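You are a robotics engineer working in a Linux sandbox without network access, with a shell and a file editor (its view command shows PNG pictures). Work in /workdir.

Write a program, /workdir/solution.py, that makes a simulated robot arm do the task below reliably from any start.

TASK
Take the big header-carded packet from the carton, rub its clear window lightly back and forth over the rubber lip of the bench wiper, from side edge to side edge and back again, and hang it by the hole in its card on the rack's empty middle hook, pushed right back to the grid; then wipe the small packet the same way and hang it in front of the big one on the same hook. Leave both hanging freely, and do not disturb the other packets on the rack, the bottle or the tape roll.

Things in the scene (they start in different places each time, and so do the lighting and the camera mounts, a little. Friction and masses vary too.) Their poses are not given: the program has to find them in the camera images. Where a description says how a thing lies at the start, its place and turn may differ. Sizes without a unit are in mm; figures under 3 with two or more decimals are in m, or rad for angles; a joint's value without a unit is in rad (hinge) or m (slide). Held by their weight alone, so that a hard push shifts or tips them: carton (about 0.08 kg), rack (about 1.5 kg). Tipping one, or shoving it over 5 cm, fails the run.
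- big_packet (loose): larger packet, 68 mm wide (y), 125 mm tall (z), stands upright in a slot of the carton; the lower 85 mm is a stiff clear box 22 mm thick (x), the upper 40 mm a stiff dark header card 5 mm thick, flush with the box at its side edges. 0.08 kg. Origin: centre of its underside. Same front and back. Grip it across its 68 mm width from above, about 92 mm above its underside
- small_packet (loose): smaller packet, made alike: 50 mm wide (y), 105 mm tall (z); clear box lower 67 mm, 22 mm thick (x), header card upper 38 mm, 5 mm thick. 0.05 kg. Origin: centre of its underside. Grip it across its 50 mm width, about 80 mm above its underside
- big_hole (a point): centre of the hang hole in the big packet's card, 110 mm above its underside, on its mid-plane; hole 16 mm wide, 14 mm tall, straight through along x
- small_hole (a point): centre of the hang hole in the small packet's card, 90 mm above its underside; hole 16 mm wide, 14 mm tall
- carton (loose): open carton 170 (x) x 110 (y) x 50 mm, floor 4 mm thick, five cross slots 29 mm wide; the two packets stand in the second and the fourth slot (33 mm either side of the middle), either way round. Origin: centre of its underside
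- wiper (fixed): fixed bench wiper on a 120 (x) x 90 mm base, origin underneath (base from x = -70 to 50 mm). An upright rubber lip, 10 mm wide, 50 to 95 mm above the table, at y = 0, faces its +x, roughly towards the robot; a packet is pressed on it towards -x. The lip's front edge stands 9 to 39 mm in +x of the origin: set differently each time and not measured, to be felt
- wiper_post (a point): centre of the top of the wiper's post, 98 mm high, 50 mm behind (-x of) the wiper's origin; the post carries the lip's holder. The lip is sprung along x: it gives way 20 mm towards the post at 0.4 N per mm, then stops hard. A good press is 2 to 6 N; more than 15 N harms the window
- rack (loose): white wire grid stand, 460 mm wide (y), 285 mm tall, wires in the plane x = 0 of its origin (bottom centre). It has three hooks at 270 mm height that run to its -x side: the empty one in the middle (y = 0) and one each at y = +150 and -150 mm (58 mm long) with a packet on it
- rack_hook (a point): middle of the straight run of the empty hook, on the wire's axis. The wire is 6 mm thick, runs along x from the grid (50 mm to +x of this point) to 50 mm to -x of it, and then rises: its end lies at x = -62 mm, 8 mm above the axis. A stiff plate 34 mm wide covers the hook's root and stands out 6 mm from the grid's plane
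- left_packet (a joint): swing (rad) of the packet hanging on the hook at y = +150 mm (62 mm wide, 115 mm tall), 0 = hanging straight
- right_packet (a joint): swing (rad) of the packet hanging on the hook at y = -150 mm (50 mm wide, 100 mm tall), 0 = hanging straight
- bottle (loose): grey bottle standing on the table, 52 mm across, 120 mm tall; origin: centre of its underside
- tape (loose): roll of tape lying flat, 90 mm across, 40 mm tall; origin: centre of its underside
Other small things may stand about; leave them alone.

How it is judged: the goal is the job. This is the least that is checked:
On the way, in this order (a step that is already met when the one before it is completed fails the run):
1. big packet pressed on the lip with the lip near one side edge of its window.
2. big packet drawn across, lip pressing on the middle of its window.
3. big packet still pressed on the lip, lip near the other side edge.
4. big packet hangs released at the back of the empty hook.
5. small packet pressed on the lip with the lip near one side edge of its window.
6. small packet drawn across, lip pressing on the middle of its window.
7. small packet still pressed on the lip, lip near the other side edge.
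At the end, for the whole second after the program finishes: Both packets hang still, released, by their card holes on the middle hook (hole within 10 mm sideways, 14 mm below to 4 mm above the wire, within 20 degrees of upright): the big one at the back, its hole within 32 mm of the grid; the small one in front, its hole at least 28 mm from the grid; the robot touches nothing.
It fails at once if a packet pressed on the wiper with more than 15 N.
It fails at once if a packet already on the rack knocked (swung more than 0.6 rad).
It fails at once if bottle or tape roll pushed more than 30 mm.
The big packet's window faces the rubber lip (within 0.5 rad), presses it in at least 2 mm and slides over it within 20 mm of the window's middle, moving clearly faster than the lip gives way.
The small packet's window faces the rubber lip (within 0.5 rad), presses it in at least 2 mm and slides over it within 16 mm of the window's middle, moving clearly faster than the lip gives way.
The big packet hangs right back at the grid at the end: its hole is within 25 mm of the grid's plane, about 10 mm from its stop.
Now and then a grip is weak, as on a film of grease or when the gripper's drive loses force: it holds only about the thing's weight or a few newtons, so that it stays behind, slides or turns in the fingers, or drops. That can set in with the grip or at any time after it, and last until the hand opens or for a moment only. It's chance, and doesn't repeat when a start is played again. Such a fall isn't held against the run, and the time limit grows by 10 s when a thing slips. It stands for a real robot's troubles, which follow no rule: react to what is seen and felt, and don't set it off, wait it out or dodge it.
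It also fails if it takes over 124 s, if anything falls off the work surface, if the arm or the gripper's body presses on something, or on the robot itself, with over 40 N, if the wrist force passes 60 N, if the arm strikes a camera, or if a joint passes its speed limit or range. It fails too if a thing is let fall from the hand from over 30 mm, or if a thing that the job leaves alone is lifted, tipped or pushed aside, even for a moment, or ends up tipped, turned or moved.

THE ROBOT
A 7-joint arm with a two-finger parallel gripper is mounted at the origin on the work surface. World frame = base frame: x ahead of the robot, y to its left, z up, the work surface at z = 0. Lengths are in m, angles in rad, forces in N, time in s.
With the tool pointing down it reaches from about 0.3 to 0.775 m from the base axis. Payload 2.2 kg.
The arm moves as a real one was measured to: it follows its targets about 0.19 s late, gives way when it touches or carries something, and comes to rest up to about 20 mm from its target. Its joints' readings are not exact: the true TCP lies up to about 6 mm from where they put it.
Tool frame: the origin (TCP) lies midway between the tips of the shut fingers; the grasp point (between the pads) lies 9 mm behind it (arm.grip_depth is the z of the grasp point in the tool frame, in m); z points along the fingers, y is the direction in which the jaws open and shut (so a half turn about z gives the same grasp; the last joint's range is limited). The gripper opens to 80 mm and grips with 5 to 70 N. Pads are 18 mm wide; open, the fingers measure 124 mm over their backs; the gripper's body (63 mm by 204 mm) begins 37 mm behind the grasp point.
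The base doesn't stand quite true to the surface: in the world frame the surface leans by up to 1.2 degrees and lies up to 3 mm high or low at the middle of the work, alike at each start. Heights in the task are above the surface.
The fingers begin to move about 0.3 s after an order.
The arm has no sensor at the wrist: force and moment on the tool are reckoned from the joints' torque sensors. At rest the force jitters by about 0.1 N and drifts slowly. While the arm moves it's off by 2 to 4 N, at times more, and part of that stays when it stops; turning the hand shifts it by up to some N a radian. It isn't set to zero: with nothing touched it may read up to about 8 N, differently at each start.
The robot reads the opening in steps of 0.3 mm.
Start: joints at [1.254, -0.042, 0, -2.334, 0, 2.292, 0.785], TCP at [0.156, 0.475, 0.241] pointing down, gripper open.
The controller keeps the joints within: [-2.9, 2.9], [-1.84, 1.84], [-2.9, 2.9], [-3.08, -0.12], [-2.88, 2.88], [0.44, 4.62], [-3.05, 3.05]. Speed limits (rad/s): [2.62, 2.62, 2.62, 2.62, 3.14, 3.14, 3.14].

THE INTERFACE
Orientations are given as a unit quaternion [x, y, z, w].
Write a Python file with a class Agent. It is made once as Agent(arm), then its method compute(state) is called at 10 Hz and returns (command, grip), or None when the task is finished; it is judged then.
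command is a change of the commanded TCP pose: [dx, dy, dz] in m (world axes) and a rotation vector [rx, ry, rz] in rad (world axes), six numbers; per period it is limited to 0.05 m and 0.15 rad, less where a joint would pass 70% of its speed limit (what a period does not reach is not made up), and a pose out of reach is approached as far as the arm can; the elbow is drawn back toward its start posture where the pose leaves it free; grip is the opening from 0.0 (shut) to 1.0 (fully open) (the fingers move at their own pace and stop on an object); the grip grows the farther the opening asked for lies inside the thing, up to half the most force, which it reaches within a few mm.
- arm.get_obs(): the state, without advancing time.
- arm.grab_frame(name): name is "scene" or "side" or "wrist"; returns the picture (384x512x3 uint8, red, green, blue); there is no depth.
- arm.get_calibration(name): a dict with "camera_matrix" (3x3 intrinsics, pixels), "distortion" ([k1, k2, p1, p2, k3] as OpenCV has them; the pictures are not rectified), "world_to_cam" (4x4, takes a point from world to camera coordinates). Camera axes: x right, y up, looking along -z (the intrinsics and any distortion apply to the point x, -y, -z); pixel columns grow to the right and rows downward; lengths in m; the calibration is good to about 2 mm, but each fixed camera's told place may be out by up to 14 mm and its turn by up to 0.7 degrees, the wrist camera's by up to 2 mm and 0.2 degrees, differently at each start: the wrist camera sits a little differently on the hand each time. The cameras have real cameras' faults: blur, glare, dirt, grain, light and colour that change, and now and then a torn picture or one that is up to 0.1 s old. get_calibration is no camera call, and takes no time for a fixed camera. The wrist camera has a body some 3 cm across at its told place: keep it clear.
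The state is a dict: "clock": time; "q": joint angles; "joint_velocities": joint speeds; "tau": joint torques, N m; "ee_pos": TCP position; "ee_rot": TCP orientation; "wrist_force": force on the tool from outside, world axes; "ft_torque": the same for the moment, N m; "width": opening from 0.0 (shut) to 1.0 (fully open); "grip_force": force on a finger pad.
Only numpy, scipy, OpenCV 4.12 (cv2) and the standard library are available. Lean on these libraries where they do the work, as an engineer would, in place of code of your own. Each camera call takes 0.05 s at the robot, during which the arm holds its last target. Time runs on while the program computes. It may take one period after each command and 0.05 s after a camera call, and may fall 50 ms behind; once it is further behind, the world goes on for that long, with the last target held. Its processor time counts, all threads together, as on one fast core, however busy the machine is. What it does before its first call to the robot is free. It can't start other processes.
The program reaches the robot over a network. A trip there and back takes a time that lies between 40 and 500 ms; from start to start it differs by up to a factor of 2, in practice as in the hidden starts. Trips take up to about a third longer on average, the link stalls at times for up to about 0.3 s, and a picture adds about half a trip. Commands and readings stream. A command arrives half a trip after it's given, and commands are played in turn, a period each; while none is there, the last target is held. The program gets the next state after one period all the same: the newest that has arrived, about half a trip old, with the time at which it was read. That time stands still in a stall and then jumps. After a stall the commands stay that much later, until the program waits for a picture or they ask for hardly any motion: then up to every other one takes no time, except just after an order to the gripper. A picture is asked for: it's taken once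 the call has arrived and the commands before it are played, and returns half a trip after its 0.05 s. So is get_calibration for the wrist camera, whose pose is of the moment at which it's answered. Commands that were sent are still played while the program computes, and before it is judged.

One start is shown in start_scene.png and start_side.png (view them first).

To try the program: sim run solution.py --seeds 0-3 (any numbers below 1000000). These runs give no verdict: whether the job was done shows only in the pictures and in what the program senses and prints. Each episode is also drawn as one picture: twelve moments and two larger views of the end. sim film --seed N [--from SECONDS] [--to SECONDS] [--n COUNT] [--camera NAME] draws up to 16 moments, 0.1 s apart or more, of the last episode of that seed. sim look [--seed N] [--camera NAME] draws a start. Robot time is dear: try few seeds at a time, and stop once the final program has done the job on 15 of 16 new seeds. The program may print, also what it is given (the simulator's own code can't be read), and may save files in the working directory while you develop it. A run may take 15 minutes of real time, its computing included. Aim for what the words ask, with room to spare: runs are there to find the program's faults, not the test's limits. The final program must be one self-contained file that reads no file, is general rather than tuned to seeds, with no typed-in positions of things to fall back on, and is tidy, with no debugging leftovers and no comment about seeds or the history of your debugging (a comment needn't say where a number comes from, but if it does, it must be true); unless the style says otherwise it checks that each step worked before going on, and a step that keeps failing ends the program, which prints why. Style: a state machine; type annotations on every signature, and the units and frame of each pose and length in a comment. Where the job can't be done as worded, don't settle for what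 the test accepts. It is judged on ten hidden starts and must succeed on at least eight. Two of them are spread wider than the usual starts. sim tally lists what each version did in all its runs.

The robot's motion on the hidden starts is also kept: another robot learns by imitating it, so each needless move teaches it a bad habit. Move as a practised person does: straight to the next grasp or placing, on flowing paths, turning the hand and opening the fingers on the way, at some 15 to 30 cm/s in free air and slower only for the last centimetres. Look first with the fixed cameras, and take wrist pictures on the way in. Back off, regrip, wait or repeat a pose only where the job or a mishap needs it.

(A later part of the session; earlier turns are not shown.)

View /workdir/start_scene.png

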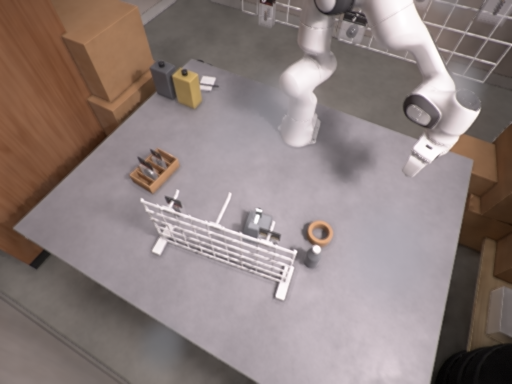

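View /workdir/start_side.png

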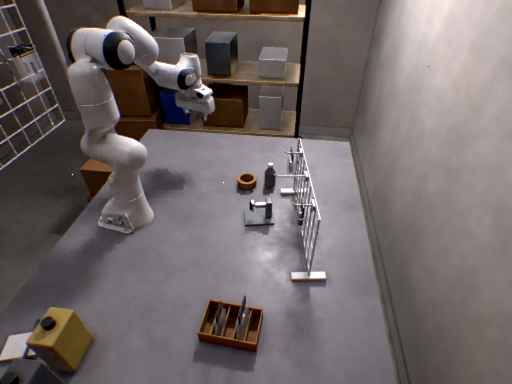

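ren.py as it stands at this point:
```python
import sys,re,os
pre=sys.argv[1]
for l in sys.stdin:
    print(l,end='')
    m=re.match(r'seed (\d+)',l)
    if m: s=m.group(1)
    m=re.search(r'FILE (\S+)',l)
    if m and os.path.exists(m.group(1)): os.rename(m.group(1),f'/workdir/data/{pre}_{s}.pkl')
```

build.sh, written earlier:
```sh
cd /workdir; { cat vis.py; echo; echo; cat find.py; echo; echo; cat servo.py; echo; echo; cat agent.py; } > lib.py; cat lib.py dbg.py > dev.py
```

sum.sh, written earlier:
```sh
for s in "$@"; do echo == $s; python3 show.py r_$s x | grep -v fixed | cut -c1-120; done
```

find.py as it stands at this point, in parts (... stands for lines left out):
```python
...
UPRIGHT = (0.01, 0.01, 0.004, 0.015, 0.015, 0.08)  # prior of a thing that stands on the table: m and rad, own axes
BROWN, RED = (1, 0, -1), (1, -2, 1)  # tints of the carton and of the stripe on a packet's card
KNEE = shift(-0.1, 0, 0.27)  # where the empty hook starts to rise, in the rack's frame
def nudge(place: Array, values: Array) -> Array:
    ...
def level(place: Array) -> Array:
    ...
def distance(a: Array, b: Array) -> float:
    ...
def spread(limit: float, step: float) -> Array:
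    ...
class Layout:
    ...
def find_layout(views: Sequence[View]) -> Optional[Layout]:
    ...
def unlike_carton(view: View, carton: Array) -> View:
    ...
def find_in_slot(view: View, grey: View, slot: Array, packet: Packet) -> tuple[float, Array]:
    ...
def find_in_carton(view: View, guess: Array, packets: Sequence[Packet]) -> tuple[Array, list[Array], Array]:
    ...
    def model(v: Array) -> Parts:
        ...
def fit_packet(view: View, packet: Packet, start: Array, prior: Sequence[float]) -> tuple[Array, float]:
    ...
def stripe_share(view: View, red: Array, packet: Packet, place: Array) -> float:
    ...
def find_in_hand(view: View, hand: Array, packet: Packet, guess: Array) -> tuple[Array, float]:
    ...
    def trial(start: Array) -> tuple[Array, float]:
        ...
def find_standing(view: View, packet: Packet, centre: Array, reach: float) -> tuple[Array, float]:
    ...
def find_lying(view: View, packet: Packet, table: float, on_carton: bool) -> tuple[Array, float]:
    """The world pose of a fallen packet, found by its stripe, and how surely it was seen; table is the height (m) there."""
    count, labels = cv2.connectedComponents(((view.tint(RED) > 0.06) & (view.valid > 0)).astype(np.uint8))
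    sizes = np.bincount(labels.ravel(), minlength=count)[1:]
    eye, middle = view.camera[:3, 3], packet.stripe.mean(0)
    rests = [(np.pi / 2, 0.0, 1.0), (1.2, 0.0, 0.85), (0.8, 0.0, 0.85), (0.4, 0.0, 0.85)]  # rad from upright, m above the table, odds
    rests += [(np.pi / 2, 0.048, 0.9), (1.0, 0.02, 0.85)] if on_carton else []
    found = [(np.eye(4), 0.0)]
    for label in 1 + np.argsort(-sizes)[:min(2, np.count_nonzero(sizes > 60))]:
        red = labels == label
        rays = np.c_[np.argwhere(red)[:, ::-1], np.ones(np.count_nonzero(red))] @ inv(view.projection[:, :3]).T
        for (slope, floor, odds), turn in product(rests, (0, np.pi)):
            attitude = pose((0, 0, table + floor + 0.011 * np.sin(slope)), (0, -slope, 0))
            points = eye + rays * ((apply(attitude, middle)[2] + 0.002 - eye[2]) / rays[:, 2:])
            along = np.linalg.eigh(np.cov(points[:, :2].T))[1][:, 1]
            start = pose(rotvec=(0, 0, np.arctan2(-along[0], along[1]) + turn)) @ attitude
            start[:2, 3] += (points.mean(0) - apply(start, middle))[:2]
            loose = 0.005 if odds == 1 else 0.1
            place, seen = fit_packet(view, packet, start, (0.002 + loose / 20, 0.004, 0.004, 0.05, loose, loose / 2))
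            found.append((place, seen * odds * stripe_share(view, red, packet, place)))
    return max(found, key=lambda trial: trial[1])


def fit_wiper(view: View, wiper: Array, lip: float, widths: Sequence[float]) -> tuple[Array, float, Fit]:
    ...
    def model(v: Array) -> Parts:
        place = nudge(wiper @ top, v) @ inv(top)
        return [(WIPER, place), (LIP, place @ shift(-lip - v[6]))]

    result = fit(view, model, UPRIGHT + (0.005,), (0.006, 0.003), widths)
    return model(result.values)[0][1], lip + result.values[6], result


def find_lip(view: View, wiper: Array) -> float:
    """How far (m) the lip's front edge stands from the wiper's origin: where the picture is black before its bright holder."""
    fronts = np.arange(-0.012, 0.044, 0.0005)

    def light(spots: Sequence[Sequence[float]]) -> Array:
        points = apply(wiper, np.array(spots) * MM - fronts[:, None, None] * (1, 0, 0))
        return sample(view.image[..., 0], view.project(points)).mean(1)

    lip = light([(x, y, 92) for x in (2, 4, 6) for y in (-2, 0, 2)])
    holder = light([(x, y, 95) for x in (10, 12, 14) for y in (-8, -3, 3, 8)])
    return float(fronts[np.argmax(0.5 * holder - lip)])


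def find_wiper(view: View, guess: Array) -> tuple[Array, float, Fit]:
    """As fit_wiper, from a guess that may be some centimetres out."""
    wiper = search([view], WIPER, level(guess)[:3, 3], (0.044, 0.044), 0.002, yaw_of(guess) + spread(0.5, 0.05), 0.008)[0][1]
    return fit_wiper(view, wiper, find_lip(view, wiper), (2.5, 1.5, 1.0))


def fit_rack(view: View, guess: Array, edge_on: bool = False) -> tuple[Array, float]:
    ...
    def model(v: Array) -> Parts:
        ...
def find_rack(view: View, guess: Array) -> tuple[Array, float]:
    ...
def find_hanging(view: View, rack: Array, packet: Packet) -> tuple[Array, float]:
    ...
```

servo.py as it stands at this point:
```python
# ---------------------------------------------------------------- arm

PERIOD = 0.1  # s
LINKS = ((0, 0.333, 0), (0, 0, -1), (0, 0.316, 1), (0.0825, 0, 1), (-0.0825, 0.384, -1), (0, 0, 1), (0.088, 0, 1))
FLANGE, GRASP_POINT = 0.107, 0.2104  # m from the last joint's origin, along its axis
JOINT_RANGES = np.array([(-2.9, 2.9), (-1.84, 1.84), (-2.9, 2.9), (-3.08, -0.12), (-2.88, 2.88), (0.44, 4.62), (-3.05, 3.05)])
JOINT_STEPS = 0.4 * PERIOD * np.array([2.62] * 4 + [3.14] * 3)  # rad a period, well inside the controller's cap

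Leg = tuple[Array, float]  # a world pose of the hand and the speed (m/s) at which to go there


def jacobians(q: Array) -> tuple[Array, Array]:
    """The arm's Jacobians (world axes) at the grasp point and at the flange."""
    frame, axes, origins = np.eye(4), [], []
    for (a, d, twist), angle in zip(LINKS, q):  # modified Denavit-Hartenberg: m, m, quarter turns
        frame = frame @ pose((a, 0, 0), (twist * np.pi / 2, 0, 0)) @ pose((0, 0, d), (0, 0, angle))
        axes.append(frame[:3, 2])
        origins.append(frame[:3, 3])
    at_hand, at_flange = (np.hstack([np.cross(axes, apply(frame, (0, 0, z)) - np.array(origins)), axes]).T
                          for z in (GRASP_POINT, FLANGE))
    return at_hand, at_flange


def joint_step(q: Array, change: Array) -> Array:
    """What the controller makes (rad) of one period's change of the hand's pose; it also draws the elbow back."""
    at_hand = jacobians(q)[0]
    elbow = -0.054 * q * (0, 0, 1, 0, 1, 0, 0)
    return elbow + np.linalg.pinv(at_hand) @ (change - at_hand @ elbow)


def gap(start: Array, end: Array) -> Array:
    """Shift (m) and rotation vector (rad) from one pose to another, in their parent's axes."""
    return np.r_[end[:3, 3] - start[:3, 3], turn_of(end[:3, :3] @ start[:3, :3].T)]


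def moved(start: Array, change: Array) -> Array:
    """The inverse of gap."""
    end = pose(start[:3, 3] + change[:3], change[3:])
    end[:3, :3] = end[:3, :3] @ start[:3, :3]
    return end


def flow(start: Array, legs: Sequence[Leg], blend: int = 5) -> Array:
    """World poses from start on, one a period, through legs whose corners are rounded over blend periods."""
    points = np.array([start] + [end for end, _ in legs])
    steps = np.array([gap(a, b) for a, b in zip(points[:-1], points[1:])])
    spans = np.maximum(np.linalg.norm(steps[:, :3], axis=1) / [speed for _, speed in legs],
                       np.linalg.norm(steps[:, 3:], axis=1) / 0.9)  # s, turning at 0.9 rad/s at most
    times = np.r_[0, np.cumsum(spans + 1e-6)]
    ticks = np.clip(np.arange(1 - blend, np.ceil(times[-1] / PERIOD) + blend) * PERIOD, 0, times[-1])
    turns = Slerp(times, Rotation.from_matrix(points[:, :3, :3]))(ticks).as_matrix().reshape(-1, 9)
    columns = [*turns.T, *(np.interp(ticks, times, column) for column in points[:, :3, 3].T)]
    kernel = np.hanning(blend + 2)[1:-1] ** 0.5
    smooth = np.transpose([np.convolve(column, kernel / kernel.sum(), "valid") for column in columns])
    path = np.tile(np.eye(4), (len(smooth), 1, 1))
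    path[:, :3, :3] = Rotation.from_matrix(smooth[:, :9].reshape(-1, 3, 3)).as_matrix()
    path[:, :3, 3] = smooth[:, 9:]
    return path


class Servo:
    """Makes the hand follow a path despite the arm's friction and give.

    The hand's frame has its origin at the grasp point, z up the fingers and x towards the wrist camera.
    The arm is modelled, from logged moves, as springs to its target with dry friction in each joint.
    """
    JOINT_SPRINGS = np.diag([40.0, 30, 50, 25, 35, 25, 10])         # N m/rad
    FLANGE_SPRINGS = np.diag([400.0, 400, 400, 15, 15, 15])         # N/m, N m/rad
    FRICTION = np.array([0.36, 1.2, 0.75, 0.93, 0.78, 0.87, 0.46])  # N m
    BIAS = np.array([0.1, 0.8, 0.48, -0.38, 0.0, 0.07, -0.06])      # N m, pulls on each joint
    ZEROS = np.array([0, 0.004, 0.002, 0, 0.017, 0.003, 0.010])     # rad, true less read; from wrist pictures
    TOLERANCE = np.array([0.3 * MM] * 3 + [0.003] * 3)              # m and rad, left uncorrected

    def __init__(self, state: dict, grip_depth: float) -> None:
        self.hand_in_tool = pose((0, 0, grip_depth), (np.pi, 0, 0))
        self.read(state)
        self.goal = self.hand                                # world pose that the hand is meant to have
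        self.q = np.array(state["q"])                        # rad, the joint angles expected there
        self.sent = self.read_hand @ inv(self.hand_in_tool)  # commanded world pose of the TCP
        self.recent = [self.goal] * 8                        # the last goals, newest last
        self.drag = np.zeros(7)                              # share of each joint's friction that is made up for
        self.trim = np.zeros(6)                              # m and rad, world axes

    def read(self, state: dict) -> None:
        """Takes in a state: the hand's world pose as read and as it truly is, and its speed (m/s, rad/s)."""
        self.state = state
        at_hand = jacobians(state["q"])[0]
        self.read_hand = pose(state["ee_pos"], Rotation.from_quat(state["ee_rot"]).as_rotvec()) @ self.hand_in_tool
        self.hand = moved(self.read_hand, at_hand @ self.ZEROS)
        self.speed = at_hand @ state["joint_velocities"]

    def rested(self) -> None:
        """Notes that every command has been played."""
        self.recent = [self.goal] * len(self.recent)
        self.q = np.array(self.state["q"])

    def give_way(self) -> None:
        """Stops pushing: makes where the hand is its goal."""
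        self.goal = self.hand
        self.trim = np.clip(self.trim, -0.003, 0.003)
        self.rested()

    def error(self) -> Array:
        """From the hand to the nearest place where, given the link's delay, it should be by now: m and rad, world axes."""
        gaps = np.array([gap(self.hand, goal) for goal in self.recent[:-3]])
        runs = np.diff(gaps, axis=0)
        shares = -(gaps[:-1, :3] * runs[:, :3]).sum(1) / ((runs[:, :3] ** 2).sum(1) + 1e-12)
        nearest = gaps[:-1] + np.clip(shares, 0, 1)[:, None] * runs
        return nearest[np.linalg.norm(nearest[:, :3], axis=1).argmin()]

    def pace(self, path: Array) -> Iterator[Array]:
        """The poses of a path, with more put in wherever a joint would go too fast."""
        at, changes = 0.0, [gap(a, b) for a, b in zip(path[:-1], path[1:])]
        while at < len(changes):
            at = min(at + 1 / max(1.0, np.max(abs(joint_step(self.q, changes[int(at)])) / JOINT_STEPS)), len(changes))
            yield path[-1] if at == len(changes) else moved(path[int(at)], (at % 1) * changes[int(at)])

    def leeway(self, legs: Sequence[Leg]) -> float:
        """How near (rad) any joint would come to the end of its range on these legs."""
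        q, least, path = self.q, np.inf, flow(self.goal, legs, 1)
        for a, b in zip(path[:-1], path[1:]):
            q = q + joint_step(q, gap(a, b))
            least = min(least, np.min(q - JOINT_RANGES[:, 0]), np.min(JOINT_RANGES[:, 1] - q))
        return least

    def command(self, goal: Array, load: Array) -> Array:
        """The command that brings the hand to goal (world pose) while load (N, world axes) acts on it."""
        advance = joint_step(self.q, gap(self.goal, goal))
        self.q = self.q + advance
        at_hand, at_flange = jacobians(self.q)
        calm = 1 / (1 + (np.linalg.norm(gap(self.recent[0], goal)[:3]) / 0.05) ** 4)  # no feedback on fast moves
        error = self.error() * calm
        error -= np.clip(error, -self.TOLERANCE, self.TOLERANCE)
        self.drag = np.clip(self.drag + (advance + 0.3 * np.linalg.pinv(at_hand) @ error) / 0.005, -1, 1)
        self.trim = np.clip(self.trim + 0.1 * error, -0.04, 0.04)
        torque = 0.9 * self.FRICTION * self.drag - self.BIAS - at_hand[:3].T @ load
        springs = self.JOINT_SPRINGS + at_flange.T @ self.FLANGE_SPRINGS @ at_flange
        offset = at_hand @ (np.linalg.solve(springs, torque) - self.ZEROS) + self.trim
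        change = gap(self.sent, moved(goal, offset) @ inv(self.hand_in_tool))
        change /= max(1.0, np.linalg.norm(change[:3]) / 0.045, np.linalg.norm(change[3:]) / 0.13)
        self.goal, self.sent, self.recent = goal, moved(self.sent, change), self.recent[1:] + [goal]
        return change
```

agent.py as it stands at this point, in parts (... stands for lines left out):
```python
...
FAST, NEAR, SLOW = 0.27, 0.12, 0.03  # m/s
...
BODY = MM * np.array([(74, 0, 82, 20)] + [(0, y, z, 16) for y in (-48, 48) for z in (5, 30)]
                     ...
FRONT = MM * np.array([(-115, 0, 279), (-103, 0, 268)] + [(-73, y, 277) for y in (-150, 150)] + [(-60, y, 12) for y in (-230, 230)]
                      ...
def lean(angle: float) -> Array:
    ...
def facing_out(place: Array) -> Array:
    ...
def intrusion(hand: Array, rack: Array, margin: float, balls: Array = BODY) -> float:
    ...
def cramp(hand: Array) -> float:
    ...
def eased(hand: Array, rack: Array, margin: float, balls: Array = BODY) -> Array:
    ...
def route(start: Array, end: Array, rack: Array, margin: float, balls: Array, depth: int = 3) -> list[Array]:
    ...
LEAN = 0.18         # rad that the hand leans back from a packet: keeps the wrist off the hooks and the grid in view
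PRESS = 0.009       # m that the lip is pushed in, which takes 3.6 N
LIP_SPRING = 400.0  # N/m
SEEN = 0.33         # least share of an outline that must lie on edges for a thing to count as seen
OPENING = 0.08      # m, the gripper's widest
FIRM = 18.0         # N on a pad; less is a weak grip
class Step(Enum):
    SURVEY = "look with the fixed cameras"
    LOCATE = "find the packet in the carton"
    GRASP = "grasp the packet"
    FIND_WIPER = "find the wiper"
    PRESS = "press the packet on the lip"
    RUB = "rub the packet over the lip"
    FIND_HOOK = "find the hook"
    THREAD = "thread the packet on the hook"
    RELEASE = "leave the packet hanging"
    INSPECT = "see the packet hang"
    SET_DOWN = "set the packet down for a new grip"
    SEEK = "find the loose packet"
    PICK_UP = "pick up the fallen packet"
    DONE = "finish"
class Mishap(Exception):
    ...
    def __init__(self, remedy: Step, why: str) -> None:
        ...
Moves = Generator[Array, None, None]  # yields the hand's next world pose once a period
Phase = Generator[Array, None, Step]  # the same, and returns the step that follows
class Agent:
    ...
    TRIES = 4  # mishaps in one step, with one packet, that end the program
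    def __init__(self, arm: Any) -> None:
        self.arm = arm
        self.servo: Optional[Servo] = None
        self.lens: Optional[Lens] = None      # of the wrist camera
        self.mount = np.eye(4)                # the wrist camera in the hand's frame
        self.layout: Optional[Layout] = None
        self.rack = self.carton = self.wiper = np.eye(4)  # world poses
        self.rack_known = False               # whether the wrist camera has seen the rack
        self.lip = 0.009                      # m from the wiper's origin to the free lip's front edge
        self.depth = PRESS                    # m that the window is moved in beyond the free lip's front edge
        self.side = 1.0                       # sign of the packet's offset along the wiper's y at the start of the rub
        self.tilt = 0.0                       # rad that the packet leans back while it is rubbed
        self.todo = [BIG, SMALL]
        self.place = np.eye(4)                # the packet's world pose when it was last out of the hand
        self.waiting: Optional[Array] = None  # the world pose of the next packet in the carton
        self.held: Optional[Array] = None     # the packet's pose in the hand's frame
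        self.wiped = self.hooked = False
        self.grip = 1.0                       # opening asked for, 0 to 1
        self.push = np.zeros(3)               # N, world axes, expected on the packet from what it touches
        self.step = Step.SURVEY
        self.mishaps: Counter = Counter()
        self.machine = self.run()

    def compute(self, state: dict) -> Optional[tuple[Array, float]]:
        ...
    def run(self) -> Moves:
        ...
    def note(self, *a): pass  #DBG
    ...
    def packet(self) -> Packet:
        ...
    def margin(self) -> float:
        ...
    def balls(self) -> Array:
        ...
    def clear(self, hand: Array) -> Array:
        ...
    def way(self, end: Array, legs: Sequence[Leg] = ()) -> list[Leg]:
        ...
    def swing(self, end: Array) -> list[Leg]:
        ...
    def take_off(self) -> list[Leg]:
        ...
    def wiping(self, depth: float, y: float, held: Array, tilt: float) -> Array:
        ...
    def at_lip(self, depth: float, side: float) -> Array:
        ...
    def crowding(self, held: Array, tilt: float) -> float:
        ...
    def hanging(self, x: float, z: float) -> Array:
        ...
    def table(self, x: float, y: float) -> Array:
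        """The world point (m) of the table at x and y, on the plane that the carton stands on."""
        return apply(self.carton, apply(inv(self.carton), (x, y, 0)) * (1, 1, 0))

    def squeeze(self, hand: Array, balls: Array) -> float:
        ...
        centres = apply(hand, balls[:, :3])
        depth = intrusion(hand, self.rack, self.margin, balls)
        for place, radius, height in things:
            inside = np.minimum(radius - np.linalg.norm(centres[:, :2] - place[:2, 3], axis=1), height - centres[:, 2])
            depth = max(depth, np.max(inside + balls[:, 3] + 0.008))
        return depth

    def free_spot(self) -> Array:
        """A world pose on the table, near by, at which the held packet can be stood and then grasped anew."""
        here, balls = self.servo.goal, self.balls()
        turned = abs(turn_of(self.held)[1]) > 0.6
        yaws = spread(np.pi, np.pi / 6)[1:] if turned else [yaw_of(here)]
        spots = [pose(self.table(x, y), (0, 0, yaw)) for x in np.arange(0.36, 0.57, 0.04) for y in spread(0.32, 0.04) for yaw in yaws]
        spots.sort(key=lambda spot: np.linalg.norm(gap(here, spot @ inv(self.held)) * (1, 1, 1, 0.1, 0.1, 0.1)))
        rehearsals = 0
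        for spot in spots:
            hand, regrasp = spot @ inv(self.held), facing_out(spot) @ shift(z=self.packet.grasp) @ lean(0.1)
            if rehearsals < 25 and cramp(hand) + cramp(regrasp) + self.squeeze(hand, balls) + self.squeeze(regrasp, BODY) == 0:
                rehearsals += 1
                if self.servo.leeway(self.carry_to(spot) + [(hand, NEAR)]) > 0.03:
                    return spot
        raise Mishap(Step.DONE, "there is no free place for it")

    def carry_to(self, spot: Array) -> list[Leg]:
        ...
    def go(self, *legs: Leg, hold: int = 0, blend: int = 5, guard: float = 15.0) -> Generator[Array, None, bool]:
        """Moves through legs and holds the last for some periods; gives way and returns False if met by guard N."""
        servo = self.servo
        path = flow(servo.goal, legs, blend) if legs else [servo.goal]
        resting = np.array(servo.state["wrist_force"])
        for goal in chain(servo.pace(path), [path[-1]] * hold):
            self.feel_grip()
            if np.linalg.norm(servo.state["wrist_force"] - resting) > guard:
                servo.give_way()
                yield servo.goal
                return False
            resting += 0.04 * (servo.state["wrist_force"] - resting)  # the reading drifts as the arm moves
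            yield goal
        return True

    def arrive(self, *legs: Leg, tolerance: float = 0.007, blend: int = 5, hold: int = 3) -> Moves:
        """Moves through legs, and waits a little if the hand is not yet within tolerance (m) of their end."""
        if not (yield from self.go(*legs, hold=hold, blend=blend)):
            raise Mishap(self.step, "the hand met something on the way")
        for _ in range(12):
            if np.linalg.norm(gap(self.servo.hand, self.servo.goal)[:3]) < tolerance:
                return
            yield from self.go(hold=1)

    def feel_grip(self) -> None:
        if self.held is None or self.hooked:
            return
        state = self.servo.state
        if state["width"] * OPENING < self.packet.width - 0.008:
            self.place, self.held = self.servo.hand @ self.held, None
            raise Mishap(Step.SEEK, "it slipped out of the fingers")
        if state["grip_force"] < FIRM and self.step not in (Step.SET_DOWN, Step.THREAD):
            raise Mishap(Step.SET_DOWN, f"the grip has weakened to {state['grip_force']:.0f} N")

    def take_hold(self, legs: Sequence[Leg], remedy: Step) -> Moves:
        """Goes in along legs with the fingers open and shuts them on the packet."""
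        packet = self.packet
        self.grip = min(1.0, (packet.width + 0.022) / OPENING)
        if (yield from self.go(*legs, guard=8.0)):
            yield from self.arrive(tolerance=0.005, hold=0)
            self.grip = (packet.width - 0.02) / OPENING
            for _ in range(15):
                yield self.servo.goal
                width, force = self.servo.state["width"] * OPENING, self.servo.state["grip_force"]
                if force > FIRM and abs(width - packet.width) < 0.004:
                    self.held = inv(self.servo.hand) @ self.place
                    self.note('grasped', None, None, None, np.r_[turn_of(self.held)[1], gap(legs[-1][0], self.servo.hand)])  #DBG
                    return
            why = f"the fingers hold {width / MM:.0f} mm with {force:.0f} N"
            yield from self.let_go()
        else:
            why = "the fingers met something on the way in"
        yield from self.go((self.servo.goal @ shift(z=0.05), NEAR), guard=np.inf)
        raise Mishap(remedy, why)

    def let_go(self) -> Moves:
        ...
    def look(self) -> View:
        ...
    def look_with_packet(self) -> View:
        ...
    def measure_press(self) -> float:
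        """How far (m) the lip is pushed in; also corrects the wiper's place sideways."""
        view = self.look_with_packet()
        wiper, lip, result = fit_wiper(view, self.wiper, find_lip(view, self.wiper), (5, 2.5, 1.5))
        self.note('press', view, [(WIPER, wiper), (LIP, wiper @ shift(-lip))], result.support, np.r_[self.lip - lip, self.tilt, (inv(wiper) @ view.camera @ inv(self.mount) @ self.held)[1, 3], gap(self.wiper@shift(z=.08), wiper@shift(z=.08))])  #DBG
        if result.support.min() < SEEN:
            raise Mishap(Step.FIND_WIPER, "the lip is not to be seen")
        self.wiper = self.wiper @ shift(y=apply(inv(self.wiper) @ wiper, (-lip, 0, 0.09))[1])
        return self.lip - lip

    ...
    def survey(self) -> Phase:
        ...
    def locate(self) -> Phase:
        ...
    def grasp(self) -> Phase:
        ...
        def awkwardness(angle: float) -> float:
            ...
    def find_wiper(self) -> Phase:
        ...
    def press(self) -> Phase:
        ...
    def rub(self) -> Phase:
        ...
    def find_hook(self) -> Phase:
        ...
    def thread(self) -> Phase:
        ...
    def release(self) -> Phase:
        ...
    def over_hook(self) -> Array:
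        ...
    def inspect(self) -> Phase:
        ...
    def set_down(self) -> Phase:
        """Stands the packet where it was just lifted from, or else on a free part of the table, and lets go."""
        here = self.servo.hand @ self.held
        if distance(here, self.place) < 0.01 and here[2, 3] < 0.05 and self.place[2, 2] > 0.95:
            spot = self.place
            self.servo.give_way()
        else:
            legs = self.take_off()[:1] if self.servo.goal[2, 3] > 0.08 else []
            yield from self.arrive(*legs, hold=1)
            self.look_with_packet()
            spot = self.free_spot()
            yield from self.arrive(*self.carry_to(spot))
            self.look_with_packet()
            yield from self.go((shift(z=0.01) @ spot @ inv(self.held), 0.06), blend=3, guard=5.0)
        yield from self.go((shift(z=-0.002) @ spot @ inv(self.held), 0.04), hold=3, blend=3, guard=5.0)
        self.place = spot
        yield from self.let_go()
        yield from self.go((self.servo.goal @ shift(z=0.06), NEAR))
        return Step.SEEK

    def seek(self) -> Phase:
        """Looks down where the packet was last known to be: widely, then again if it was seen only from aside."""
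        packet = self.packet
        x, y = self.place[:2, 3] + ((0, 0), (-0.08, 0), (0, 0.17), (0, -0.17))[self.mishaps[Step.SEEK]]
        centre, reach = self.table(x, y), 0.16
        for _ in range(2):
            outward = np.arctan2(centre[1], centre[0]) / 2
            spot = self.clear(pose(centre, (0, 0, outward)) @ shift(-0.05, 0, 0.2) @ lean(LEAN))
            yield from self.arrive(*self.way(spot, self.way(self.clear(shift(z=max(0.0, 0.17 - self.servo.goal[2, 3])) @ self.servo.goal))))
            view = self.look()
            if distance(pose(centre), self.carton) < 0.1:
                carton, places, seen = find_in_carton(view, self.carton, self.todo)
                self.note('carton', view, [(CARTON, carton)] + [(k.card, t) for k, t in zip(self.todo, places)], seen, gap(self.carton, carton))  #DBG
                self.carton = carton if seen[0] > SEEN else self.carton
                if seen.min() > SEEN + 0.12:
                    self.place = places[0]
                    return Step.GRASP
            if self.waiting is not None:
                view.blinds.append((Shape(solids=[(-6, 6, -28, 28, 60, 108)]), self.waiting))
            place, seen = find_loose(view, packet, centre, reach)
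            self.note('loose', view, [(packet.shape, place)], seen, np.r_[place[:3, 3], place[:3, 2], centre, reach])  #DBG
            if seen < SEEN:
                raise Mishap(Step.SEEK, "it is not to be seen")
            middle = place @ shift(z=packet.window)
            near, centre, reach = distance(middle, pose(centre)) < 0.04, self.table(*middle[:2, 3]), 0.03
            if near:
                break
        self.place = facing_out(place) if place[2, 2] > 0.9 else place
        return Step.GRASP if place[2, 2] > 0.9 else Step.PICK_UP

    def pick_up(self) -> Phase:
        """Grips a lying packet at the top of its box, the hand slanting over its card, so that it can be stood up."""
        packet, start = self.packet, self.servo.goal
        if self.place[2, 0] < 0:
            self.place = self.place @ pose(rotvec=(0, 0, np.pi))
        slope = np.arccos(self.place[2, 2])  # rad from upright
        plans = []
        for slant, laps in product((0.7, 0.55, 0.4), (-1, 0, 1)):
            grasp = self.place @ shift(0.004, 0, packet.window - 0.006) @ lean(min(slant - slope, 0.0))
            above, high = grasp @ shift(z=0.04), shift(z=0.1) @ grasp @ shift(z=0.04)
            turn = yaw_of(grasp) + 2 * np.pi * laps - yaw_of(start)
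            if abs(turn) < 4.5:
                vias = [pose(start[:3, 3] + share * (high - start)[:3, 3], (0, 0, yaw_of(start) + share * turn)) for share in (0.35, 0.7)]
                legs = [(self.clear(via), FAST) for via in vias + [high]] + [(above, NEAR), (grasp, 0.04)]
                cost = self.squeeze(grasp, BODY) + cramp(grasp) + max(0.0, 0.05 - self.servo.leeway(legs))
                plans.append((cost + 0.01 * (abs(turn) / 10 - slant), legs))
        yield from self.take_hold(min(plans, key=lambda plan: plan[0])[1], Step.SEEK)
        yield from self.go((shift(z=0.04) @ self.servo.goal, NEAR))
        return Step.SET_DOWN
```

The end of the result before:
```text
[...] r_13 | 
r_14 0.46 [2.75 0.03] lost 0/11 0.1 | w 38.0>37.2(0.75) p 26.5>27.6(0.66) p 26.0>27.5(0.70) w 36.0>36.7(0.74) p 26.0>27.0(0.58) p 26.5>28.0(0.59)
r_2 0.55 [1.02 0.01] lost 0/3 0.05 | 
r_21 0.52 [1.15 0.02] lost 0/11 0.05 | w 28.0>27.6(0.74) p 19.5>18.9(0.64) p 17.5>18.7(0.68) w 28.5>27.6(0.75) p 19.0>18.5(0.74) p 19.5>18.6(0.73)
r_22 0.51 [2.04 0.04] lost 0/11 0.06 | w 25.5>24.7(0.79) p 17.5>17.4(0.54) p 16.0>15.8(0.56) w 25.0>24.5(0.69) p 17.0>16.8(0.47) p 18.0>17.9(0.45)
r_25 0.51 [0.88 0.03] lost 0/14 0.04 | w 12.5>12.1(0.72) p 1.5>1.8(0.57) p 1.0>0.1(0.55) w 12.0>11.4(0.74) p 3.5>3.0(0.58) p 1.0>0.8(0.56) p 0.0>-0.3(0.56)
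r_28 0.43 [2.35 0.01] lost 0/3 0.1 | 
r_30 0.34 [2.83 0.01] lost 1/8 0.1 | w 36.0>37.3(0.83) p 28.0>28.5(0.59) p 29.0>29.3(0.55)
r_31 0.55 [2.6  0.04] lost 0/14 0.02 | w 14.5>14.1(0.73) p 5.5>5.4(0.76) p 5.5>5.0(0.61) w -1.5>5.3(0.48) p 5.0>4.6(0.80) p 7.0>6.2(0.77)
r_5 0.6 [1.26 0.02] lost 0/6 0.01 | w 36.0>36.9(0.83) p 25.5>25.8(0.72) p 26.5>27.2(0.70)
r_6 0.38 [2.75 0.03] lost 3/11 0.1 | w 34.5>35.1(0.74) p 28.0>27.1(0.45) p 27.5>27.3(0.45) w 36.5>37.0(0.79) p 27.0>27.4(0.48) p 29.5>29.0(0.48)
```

```bash
cd /workdir; python3 - <<'E'
def sub(s,a,b):
    assert a in s,a
    return s.replace(a,b)
s=open('find.py').read()
s=sub(s,'''def find_lip(view: View, wiper: Array) -> float:
    """How far (m) the lip's front edge stands from the wiper's origin: where the picture is black before its bright holder."""
    fronts = np.arange(-0.012, 0.044, 0.0005)
''','''def find_lip(view: View, wiper: Array, least: float, most: float) -> float:
    """How far (m, from least to most) the black lip's front edge stands from the wiper's origin."""
    fronts = np.arange(least, most, 0.0005)
''')
s=sub(s,"find_lip(view, wiper), (2.5","find_lip(view, wiper, 0.007, 0.042), (2.5")
s=s.replace("0.85)","0.75)").replace("0.048, 0.9)","0.048, 0.85)")
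open('find.py','w').write(s)
s=open('servo.py').read()
s=sub(s,"        self.drag = np.zeros(7) ","        self.recent_q = [self.q] * 5                         # the same for q, back to the time of the newest reading\n        self.drag = np.zeros(7) ")
s=sub(s,'''        self.q = np.array(self.state["q"])

''','''        self.q = np.array(self.state["q"])
        self.recent_q = [self.q] * len(self.recent_q)

    def realign(self) -> None:
        """Makes up, at rest, for commands that the controller cut short at a joint's limits."""
        self.sent = moved(self.sent, self.trim.clip(-0.004, 0.004) - self.trim - gap(self.hand, self.goal))
        self.trim = self.trim.clip(-0.004, 0.004)

''')
s=sub(s,"        self.q = self.q + advance\n",'''        drift = 0.15 * (self.state["q"] - self.recent_q[0])
        self.q = self.q + advance + drift
        self.recent_q = [q + drift for q in self.recent_q[1:]] + [self.q]
''')
s=sub(s,'''        """How near (rad) any joint would come to the end of its range on these legs."""''','''        """How near (rad) any joint would come to the end of its range on these legs; the last counts half."""''')
s=sub(s,"min(least, np.min(q - JOINT_RANGES[:, 0]), np.min(JOINT_RANGES[:, 1] - q))","min(least, np.min(np.minimum(q - JOINT_RANGES[:, 0], JOINT_RANGES[:, 1] - q) * (1, 1, 1, 1, 1, 1, 0.5)))")
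open('servo.py','w').write(s)
s=open('agent.py').read()
s=sub(s,'''        for _ in range(12):
            if np.linalg.norm(gap(self.servo.hand, self.servo.goal)[:3]) < tolerance:
                return
            yield from self.go(hold=1)
''','''        servo = self.servo
        for waited in range(30):
            miss = np.linalg.norm(gap(servo.hand, servo.goal) * (1, 1, 1, 0.1, 0.1, 0.1) * (tolerance > 0.005 or np.r_[1, 1, 1, 0, 0, 0]))
            if miss < tolerance or (miss < 0.012 and waited >= 10):
                return
            if miss > 0.012 and waited in (7, 18) and np.linalg.norm(servo.speed[:3]) < 0.04 and not self.push.any():
                servo.realign()
            if not (yield from self.go(hold=1)):
                break
        raise Mishap(self.step, f"the hand stays {miss / MM:.0f} mm from where it should be")
'''.replace(" * (tolerance > 0.005 or np.r_[1, 1, 1, 0, 0, 0])","").replace("0.1, 0.1, 0.1","0.08, 0.08, 0.08"))
s=sub(s,'''        if state["grip_force"] < FIRM and self.step not in (Step.SET_DOWN, Step.THREAD):
''','''        if state["grip_force"] > FIRM:
            self.last_firm = state["clock"]
        if state["clock"] - self.last_firm > 0.25 and self.step not in (Step.SET_DOWN, Step.THREAD):
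''')
s=sub(s,"        self.wiped = self.hooked = False\n","        self.last_firm = 0.0                  # s on the robot's clock when the grip last felt firm\n        self.wiped = self.hooked = False\n")
s=sub(s,"                    self.held = inv(self.servo.hand) @ self.place\n","                    self.held, self.last_firm = inv(self.servo.hand) @ self.place, self.servo.state[\"clock\"]\n")
s=sub(s,"find_lip(view, self.wiper), (5","find_lip(view, self.wiper, self.lip - 0.018, self.lip + 0.002), (5")
s=sub(s,'''        """The world point (m) of the table at x and y, on the plane that the carton stands on."""
        return apply(self.carton, apply(inv(self.carton), (x, y, 0)) * (1, 1, 0))
''','''        """The world point (m) of the table at x and y, on a plane through the things that stand on it."""
        feet = np.array([place[:3, 3] for place in (self.carton, self.wiper, self.rack)])
        slope = np.linalg.lstsq(np.vstack([feet[:, :2] - feet[:, :2].mean(0), 0.15 * np.eye(2)]),
                                np.r_[feet[:, 2] - feet[:, 2].mean(), 0, 0], rcond=None)[0]
        return np.array([x, y, feet[:, 2].mean() + slope @ ((x, y) - feet[:, :2].mean(0))])
''')
s=sub(s,'''        turned = abs(turn_of(self.held)[1]) > 0.6
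        yaws = spread(np.pi, np.pi / 6)[1:] if turned else [yaw_of(here)]
''','''        yaws = spread(np.pi, np.pi / 6)[1:] if self.slanted() else [yaw_of(here)]
''')
s=sub(s,"    def free_spot(",'''    def slanted(self) -> bool:
        """Whether the packet is held as it was picked up from lying."""
        return self.held[2, 2] < 0.7

    def free_spot(''')
s=sub(s,"* (1, 1, 1, 0.1, 0.1, 0.1)))\n        rehearsals","* (1, 1, 1, 0.1, 0.1, 0.1))\n                   + 2 * max(0.0, 0.43 - np.linalg.norm(spot[:2, 3])))\n        rehearsals")
s=sub(s,"[(hand, NEAR)]) > 0.03:\n                    return spot\n        raise Mishap(Step.DONE, \"there is no free place for it\")","[(hand, NEAR)]) > least:\n                    return spot\n        raise Mishap(Step.DONE, \"there is no free place for it\")")
s=sub(s,"        rehearsals = 0\n","        rehearsals, least = 0, min(0.08, self.servo.leeway([(shift(z=0.002) @ here, NEAR)]) - 0.03)\n")
s=sub(s,'''            yield from self.arrive(*legs, hold=1)
            self.look_with_packet()
            spot = self.free_spot()
            yield from self.arrive(*self.carry_to(spot))
            self.look_with_packet()
''','''            yield from self.arrive(*legs, hold=1)
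            if not self.slanted():
                self.look_with_packet()
            spot = self.free_spot()
            yield from self.arrive(*self.carry_to(spot))
            if not self.slanted():
                self.look_with_packet()
''')
s=sub(s,"legs = self.take_off()[:1] if self.servo.goal[2, 3] > 0.08 else []","legs = [] if self.slanted() else self.take_off()[:1]")
a=s.index("    def seek(")
s=s[:a]+'''    def seek(self) -> Phase:
        """Looks down where the packet was last known to be, and again from straight above if it was seen from aside."""
        packet = self.packet
        x, y = self.place[:2, 3] + ((0, 0), (-0.08, 0), (0, 0.17), (0, -0.17))[self.mishaps[Step.SEEK]]
        for _ in range(2):
            centre = pose(self.table(x, y), (0, 0, np.arctan2(y, x) / 2))
            spot = self.clear(centre @ shift(-0.05, 0, 0.2) @ lean(LEAN))
            rise = self.clear(shift(z=max(0.0, 0.17 - self.servo.goal[2, 3])) @ self.servo.goal)
            yield from self.arrive(*self.way(spot, self.way(rise)))
            view = self.look()
            by_carton = distance(centre, self.carton) < 0.12
            if by_carton:
                carton, places, seen = find_in_carton(view, self.carton, self.todo)
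                self.note('carton', view, [(CARTON, carton)] + [(k.card, t) for k, t in zip(self.todo, places)], seen, gap(self.carton, carton))  #DBG
                self.carton = carton if seen[0] > SEEN else self.carton
                if seen.min() > SEEN + 0.1:
                    self.place = places[0]
                    return Step.GRASP
            for side in (-1, 1):
                view.cover((-14, 14, side * 33, side * 70, -11, 50), self.servo.hand)  # the fingers
            if self.waiting is not None:
                view.cover((-5, 5, -27, 27, 65, 107), self.waiting)
            place, seen = max(find_lying(view, packet, centre[2, 3], by_carton), find_standing(view, packet, centre[:3, 3], 0.14),
                              key=lambda found: found[1])
            self.note('loose', view, [(packet.shape, place)], seen, np.r_[place[:3, 3], place[:3, 2], centre[:3, 3]])  #DBG
            if seen < SEEN:
                raise Mishap(Step.SEEK, "it is not to be seen")
            x, y = apply(place, (0, 0, packet.window))[:2]
            if distance(shift(x, y), centre) < 0.06:
                break
        self.place = facing_out(place) if place[2, 2] > 0.9 else place
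        return Step.GRASP if place[2, 2] > 0.9 else Step.PICK_UP

    def pick_up(self) -> Phase:
        """Grips a lying packet at the top of its box, the hand slanting over its card, so that it can be stood up."""
        packet, start = self.packet, self.servo.goal
        face_up = self.place if self.place[2, 0] > 0 else self.place @ pose(rotvec=(0, 0, np.pi))
        slope = np.arccos(face_up[2, 2])  # rad from upright
        plans = []
        for half_turns, slant in ((0, 0.7), (0, 0.55), (1, 0.45), (1, 0.3)):  # rad; slanting more, the camera would meet the table
            place = face_up @ pose(rotvec=(0, 0, np.pi * half_turns))
            grasp = face_up @ shift(0.003, 0, packet.window - 0.007) @ lean(min(slant - slope, 0.0)) @ inv(face_up) @ place
            above = grasp @ shift(z=0.04)
            legs = self.way(above, self.way(self.clear(shift(z=0.07) @ above)))
            turn = np.linalg.norm(gap(start, grasp)[3:])
            cost = self.squeeze(grasp, BODY) + cramp(grasp) + 0.3 * max(0.0, 0.2 - self.servo.leeway(legs + [(grasp, NEAR)]))
            plans.append((cost + 0.01 * (turn / 2 - slant), legs, grasp, place))
        _, legs, grasp, self.place = min(plans, key=lambda plan: plan[0])
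        yield from self.arrive(*legs, hold=0)
        yield from self.take_hold([(grasp, 0.05)], Step.SEEK)
        yield from self.go((shift(z=0.04) @ self.servo.goal, NEAR))
        return Step.SET_DOWN
'''
s=sub(s,'''            raise Mishap(self.step, "the hand met something on the way")''','''            raise Mishap(self.step, "the hand met something on the way")''')
open('agent.py','w').write(s)
E
sh build.sh; time sim run dev.py --seeds 28,25,2,13 | python3 ren.py r | grep -v -e FILE -e printed -e drawn; sh sum.sh 28 25 2 13 | grep -v held
```

```text
seed 28: ran (61.4 s, 2.42 s of it while the program computed)
  peaks (forces smoothed over 0.04 s; joint_speed as a share of its limit): {'wrist_N': 4.64, 'joint_speed': 0.6}
    Both packets are wiped and hang on the middle hook.
seed 25: ran (56.03 s, 1.77 s of it while the program computed)
  peaks (forces smoothed over 0.04 s; joint_speed as a share of its limit): {'wrist_N': 4.37, 'joint_speed': 0.45}
    32.4 s, small packet, find the packet in the carton: the packet is not to be seen
    Both packets are wiped and hang on the middle hook.
seed 2: ran (57.16 s, 1.83 s of it while the program computed)
  peaks (forces smoothed over 0.04 s; joint_speed as a share of its limit): {'wrist_N': 4.39, 'joint_speed': 0.37}
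    Both packets are wiped and hang on the middle hook.
seed 13: ran (53.54 s, 1.88 s of it while the program computed)
  peaks (forces smoothed over 0.04 s; joint_speed as a share of its limit): {'wrist_N': 4.76, 'joint_speed': 0.53}
    Both packets are wiped and hang on the middle hook.
4 run
== 28
  6.2 carton sup [0.71 0.57 0.52] [  5.6 -12.4  -3.9  10.4   5.4   6.1]
  9.4 grasped  [298.1   0.5  -1.2  -1.3   1.9   2.    2.3]
 13.1 wiper sup [0.59 0.62] [ 18.8   9.   -1.4  -1.7   5.1   4.4 -43.8]
 16.0 press sup [0.46 0.49] [  7.8  50.  -30.9  -0.4   0.7  -2.7  -2.5  10.1   8.3]
 20.1 press sup [0.47 0.48] [  7.6  50.  -26.   -0.2  -0.2  -1.7  -0.6  12.4  -3.2]
 22.8 hook1 sup [0.51] [ 5.5 -6.3  1.   6.7 -5.9 12.6]
 24.8 hook2 sup [0.53] [ 0.3 -0.4  1.2  0.7  0.5  0.6]
 28.0 on sup [0.46] [  0.5  -0.3   0.5  -1.1   2.   -1.8 -85.9   0.6 269.4]
 33.1 hungrack sup [0.59] [ 0.2 -0.4 -0.4 -0.1  1.7  0.6]
 33.1 hung sup [0.76] [-16.4   0.5 264.6  -7.5   6.3 -12.9]
 36.3 carton sup [0.73 0.62] [-0.7 -0.6  0.6  2.4 -6.1  1.3]
 39.2 grasped  [304.6   1.4  -1.3   0.5   4.1  -4.3   2.9]
 43.0 wiper sup [0.58 0.58] [18.9 -0.2 -0.7  0.7 -0.5  3.2  3.3]
 46.1 press sup [0.49 0.56] [  9.8  50.  -19.4  -1.   -0.   -1.9   3.6  -4.9  -4.3]
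 49.4 press sup [0.46 0.59] [  7.7  50.  -18.4  -0.8   0.2  -2.1  -1.3  12.7  -1.5]
 52.3 hook2 sup [0.54] [-0.5  0.5 -0.1  0.2 -3.6  0.6]
 55.5 on sup [0.48] [  0.4   0.2   0.6  -0.7   1.9  -1.7 -87.    0.3 269.5]
 59.9 hungrack sup [0.61] [-0.9 -0.3 -0.2 -0.2  0.1  0.5]
 59.9 hung sup [0.7] [-57.9   0.8 265.1  -0.6  10.4  -4.4]
== 25
  6.0 carton sup [0.71 0.65 0.52] [  5.6  -7.8  -4.1  14.2   5.  -31.5]
  8.5 grasped  [297.7   0.3  -0.9  -1.2   0.2   2.3   2.2]
 11.4 wiper sup [0.55 0.6 ] [ 10.9  10.6 -21.6  -3.7  10.1  -2.9  16.4]
 14.2 press sup [0.63 0.59] [  8.7 200.   26.2   1.3   1.9   0.1  -0.2  -7.9   8.6]
 17.8 press sup [0.62 0.58] [  7.7 200.   29.2   1.3   0.9   0.5   0.2  -9.5   6.6]
 20.1 hook1 sup [0.54] [  3.  -10.4   0.3  10.5  -1.6  25.1]
 21.8 hook2 sup [0.59] [-0.   1.3  0.5  0.2 -1.8  1.3]
 24.9 on sup [0.5] [  0.   -0.5   0.1  -1.    1.7  -3.4 -86.1   0.7 269.3]
 29.8 hungrack sup [0.6] [ 0.2 -0.1 -0.2 -0.2  1.1  1. ]
 29.8 hung sup [0.84] [-17.3   0.3 264.9 -10.5  -1.3  -0.8]
 32.4 carton sup [0.68 0.39] [-0.2 -0.1  0.7 -5.9 10.9  0. ]
 33.6 carton sup [0.72 0.54] [ -0.9   0.5   1.   -1.  -23.    0.6]
 36.8 grasped  [298.1   0.2  -0.4   0.   -0.2   2.   -2.7]
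 39.5 wiper sup [0.67 0.64] [11.   0.3 -1.8  0.3  3.6 -0.5 -3.4]
 42.1 press sup [0.68 0.61] [  8.5 150.   17.1   0.8   1.6   0.5  -4.3  -5.7  17.1]
 44.9 press sup [0.62 0.67] [  7.9 150.   21.8   1.3   0.3  -0.   -3.3  -7.7  14.6]
 47.5 hook2 sup [0.61] [-0.5  0.1 -0.1  0.7 -2.3  1.9]
 50.5 on sup [0.54] [  0.3  -0.    0.5  -0.6   1.4  -1.3 -86.7  -0.2 269. ]
 54.6 hungrack sup [0.59] [ 0.4 -0.  -0.  -0.3  1.   0.3]
 54.6 hung sup [0.84] [-58.9  -0.5 264.7  -0.6  10.4   5.8]
== 2
  5.9 carton sup [0.66 0.65 0.45] [-5.4 -9.8 -2.2 14.6  3.9 -3.2]
  8.7 grasped  [177.6   0.9  -1.1  -1.   -0.2   2.5   1.5]
 11.7 wiper sup [0.62 0.68] [ 29.6  -5.8 -13.2  -4.3  -5.   -2.3  37.1]
 14.3 press sup [0.63 0.72] [  8.3   0.  -29.7   0.8   0.1   0.9  15.7   7.  -18.1]
 18.2 press sup [0.63 0.69] [  6.7   0.  -29.1   0.7  -1.    1.5  14.8   7.9 -24.3]
 20.4 hook1 sup [0.5] [ -6.8 -15.5   0.2   4.1   7.   -3.1]
 22.3 hook2 sup [0.47] [-0.  -0.8  0.2 -0.4 -1.   2. ]
 25.5 on sup [0.49] [ -0.3  -0.3   0.9   1.3   0.5   0.6 -85.2   0.3 269.2]
 30.7 hungrack sup [0.49] [-0.4  0.  -1.  -0.1 -0.  -0.8]
 30.7 hung sup [0.78] [-16.   -0.1 264.3  -2.5  -6.8   0.5]
 32.9 carton sup [0.72 0.44] [-0.1  0.4 -0.2 -5.5 15.4  1.9]
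 36.1 grasped  [178.7   0.8  -0.7  -0.3   0.4   1.3   0.5]
 39.3 wiper sup [0.68 0.6 ] [30.   0.7  0.9  0.8  9.2 -1.  -7.6]
 42.0 press sup [0.63 0.81] [  8.8   0.  -19.8   0.2  -0.6   0.7   7.7  10.4  -6.7]
 45.1 press sup [0.64 0.81] [  7.    0.  -18.6   0.3  -0.2   0.1   8.7   7.8  -5.8]
 47.8 hook2 sup [0.46] [ 0.3 -0.1 -0.2 -1.8 -0.5 -1.3]
 51.1 on sup [0.48] [ -0.3   0.1   1.1   1.3  -0.5   4.1 -85.9  -0.2 268.7]
 55.7 hungrack sup [0.56] [ 0.1 -0.1 -0.1  0.5  0.4 -2. ]
 55.7 hung sup [0.78] [-58.4  -0.2 263.9   0.7  -2.9  -0.2]
== 13
  5.3 carton sup [0.69 0.6  0.61] [ 7.3 -1.1 -1.5 -1.4  5.   0.1]
  8.2 grasped  [298.3   0.7  -0.5  -1.5  -2.    2.6   1.2]
 10.8 wiper sup [0.74 0.74] [ 27.3  13.4  -1.4  -3.7   2.8  -7.5 -49.8]
 13.4 press sup [0.57 0.76] [  8.8 150.   28.   -0.5   0.1   0.5  -1.1  -3.9  12.5]
 17.1 press sup [0.56 0.76] [  8.8 150.   28.9  -0.7   0.1   1.2  -1.5   2.1  11.8]
 19.7 hook1 sup [0.58] [11.8 -6.2  0.8  6.9  5.7 19.7]
 21.5 hook2 sup [0.55] [-0.7  0.2  1.5 -1.8 -2.  -0.1]
 24.6 on sup [0.53] [ -1.1  -0.2   0.8  -0.1  -0.8   0.8 -84.5   0.7 269.2]
 29.2 hungrack sup [0.57] [ 0.3 -0.8 -0.4  0.7 -0.2  1.5]
 29.2 hung sup [0.78] [-17.5   0.6 264.5 -18.   -5.7  -3.6]
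 31.5 carton sup [0.68 0.7 ] [ 0.3  0.5  0.4  9.2 -0.2  1.7]
 34.2 grasped  [300.2   1.1  -0.6   0.4  -0.2  -0.1   1.3]
 36.8 wiper sup [0.73 0.63] [27.3 -0.4 -0.4  0.8 -0.5 -1.3 -0.9]
 39.4 press sup [0.54 0.65] [  8.4 100.   19.   -0.4   0.6   1.   -3.3   9.4  10.5]
 42.3 press sup [0.55 0.64] [  8.2 100.   21.7  -0.4  -0.    0.5  -2.6   0.3  14. ]
 44.9 hook2 sup [0.56] [ 1.3  0.3 -0.6 -0.8  3.6 -3.3]
 48.0 on sup [0.53] [ -0.9   0.2   1.2   0.3  -0.7   2.1 -85.3  -0.4 268.6]
 52.1 hungrack sup [0.64] [-0.  -0.4  0.1  0.5  0.   0.8]
 52.1 hung sup [0.83] [-58.7   0.1 264.3  -4.6  -4.9  -6.8]

real	0m59.516s
user	0m0.057s
sys	0m0.025s
```

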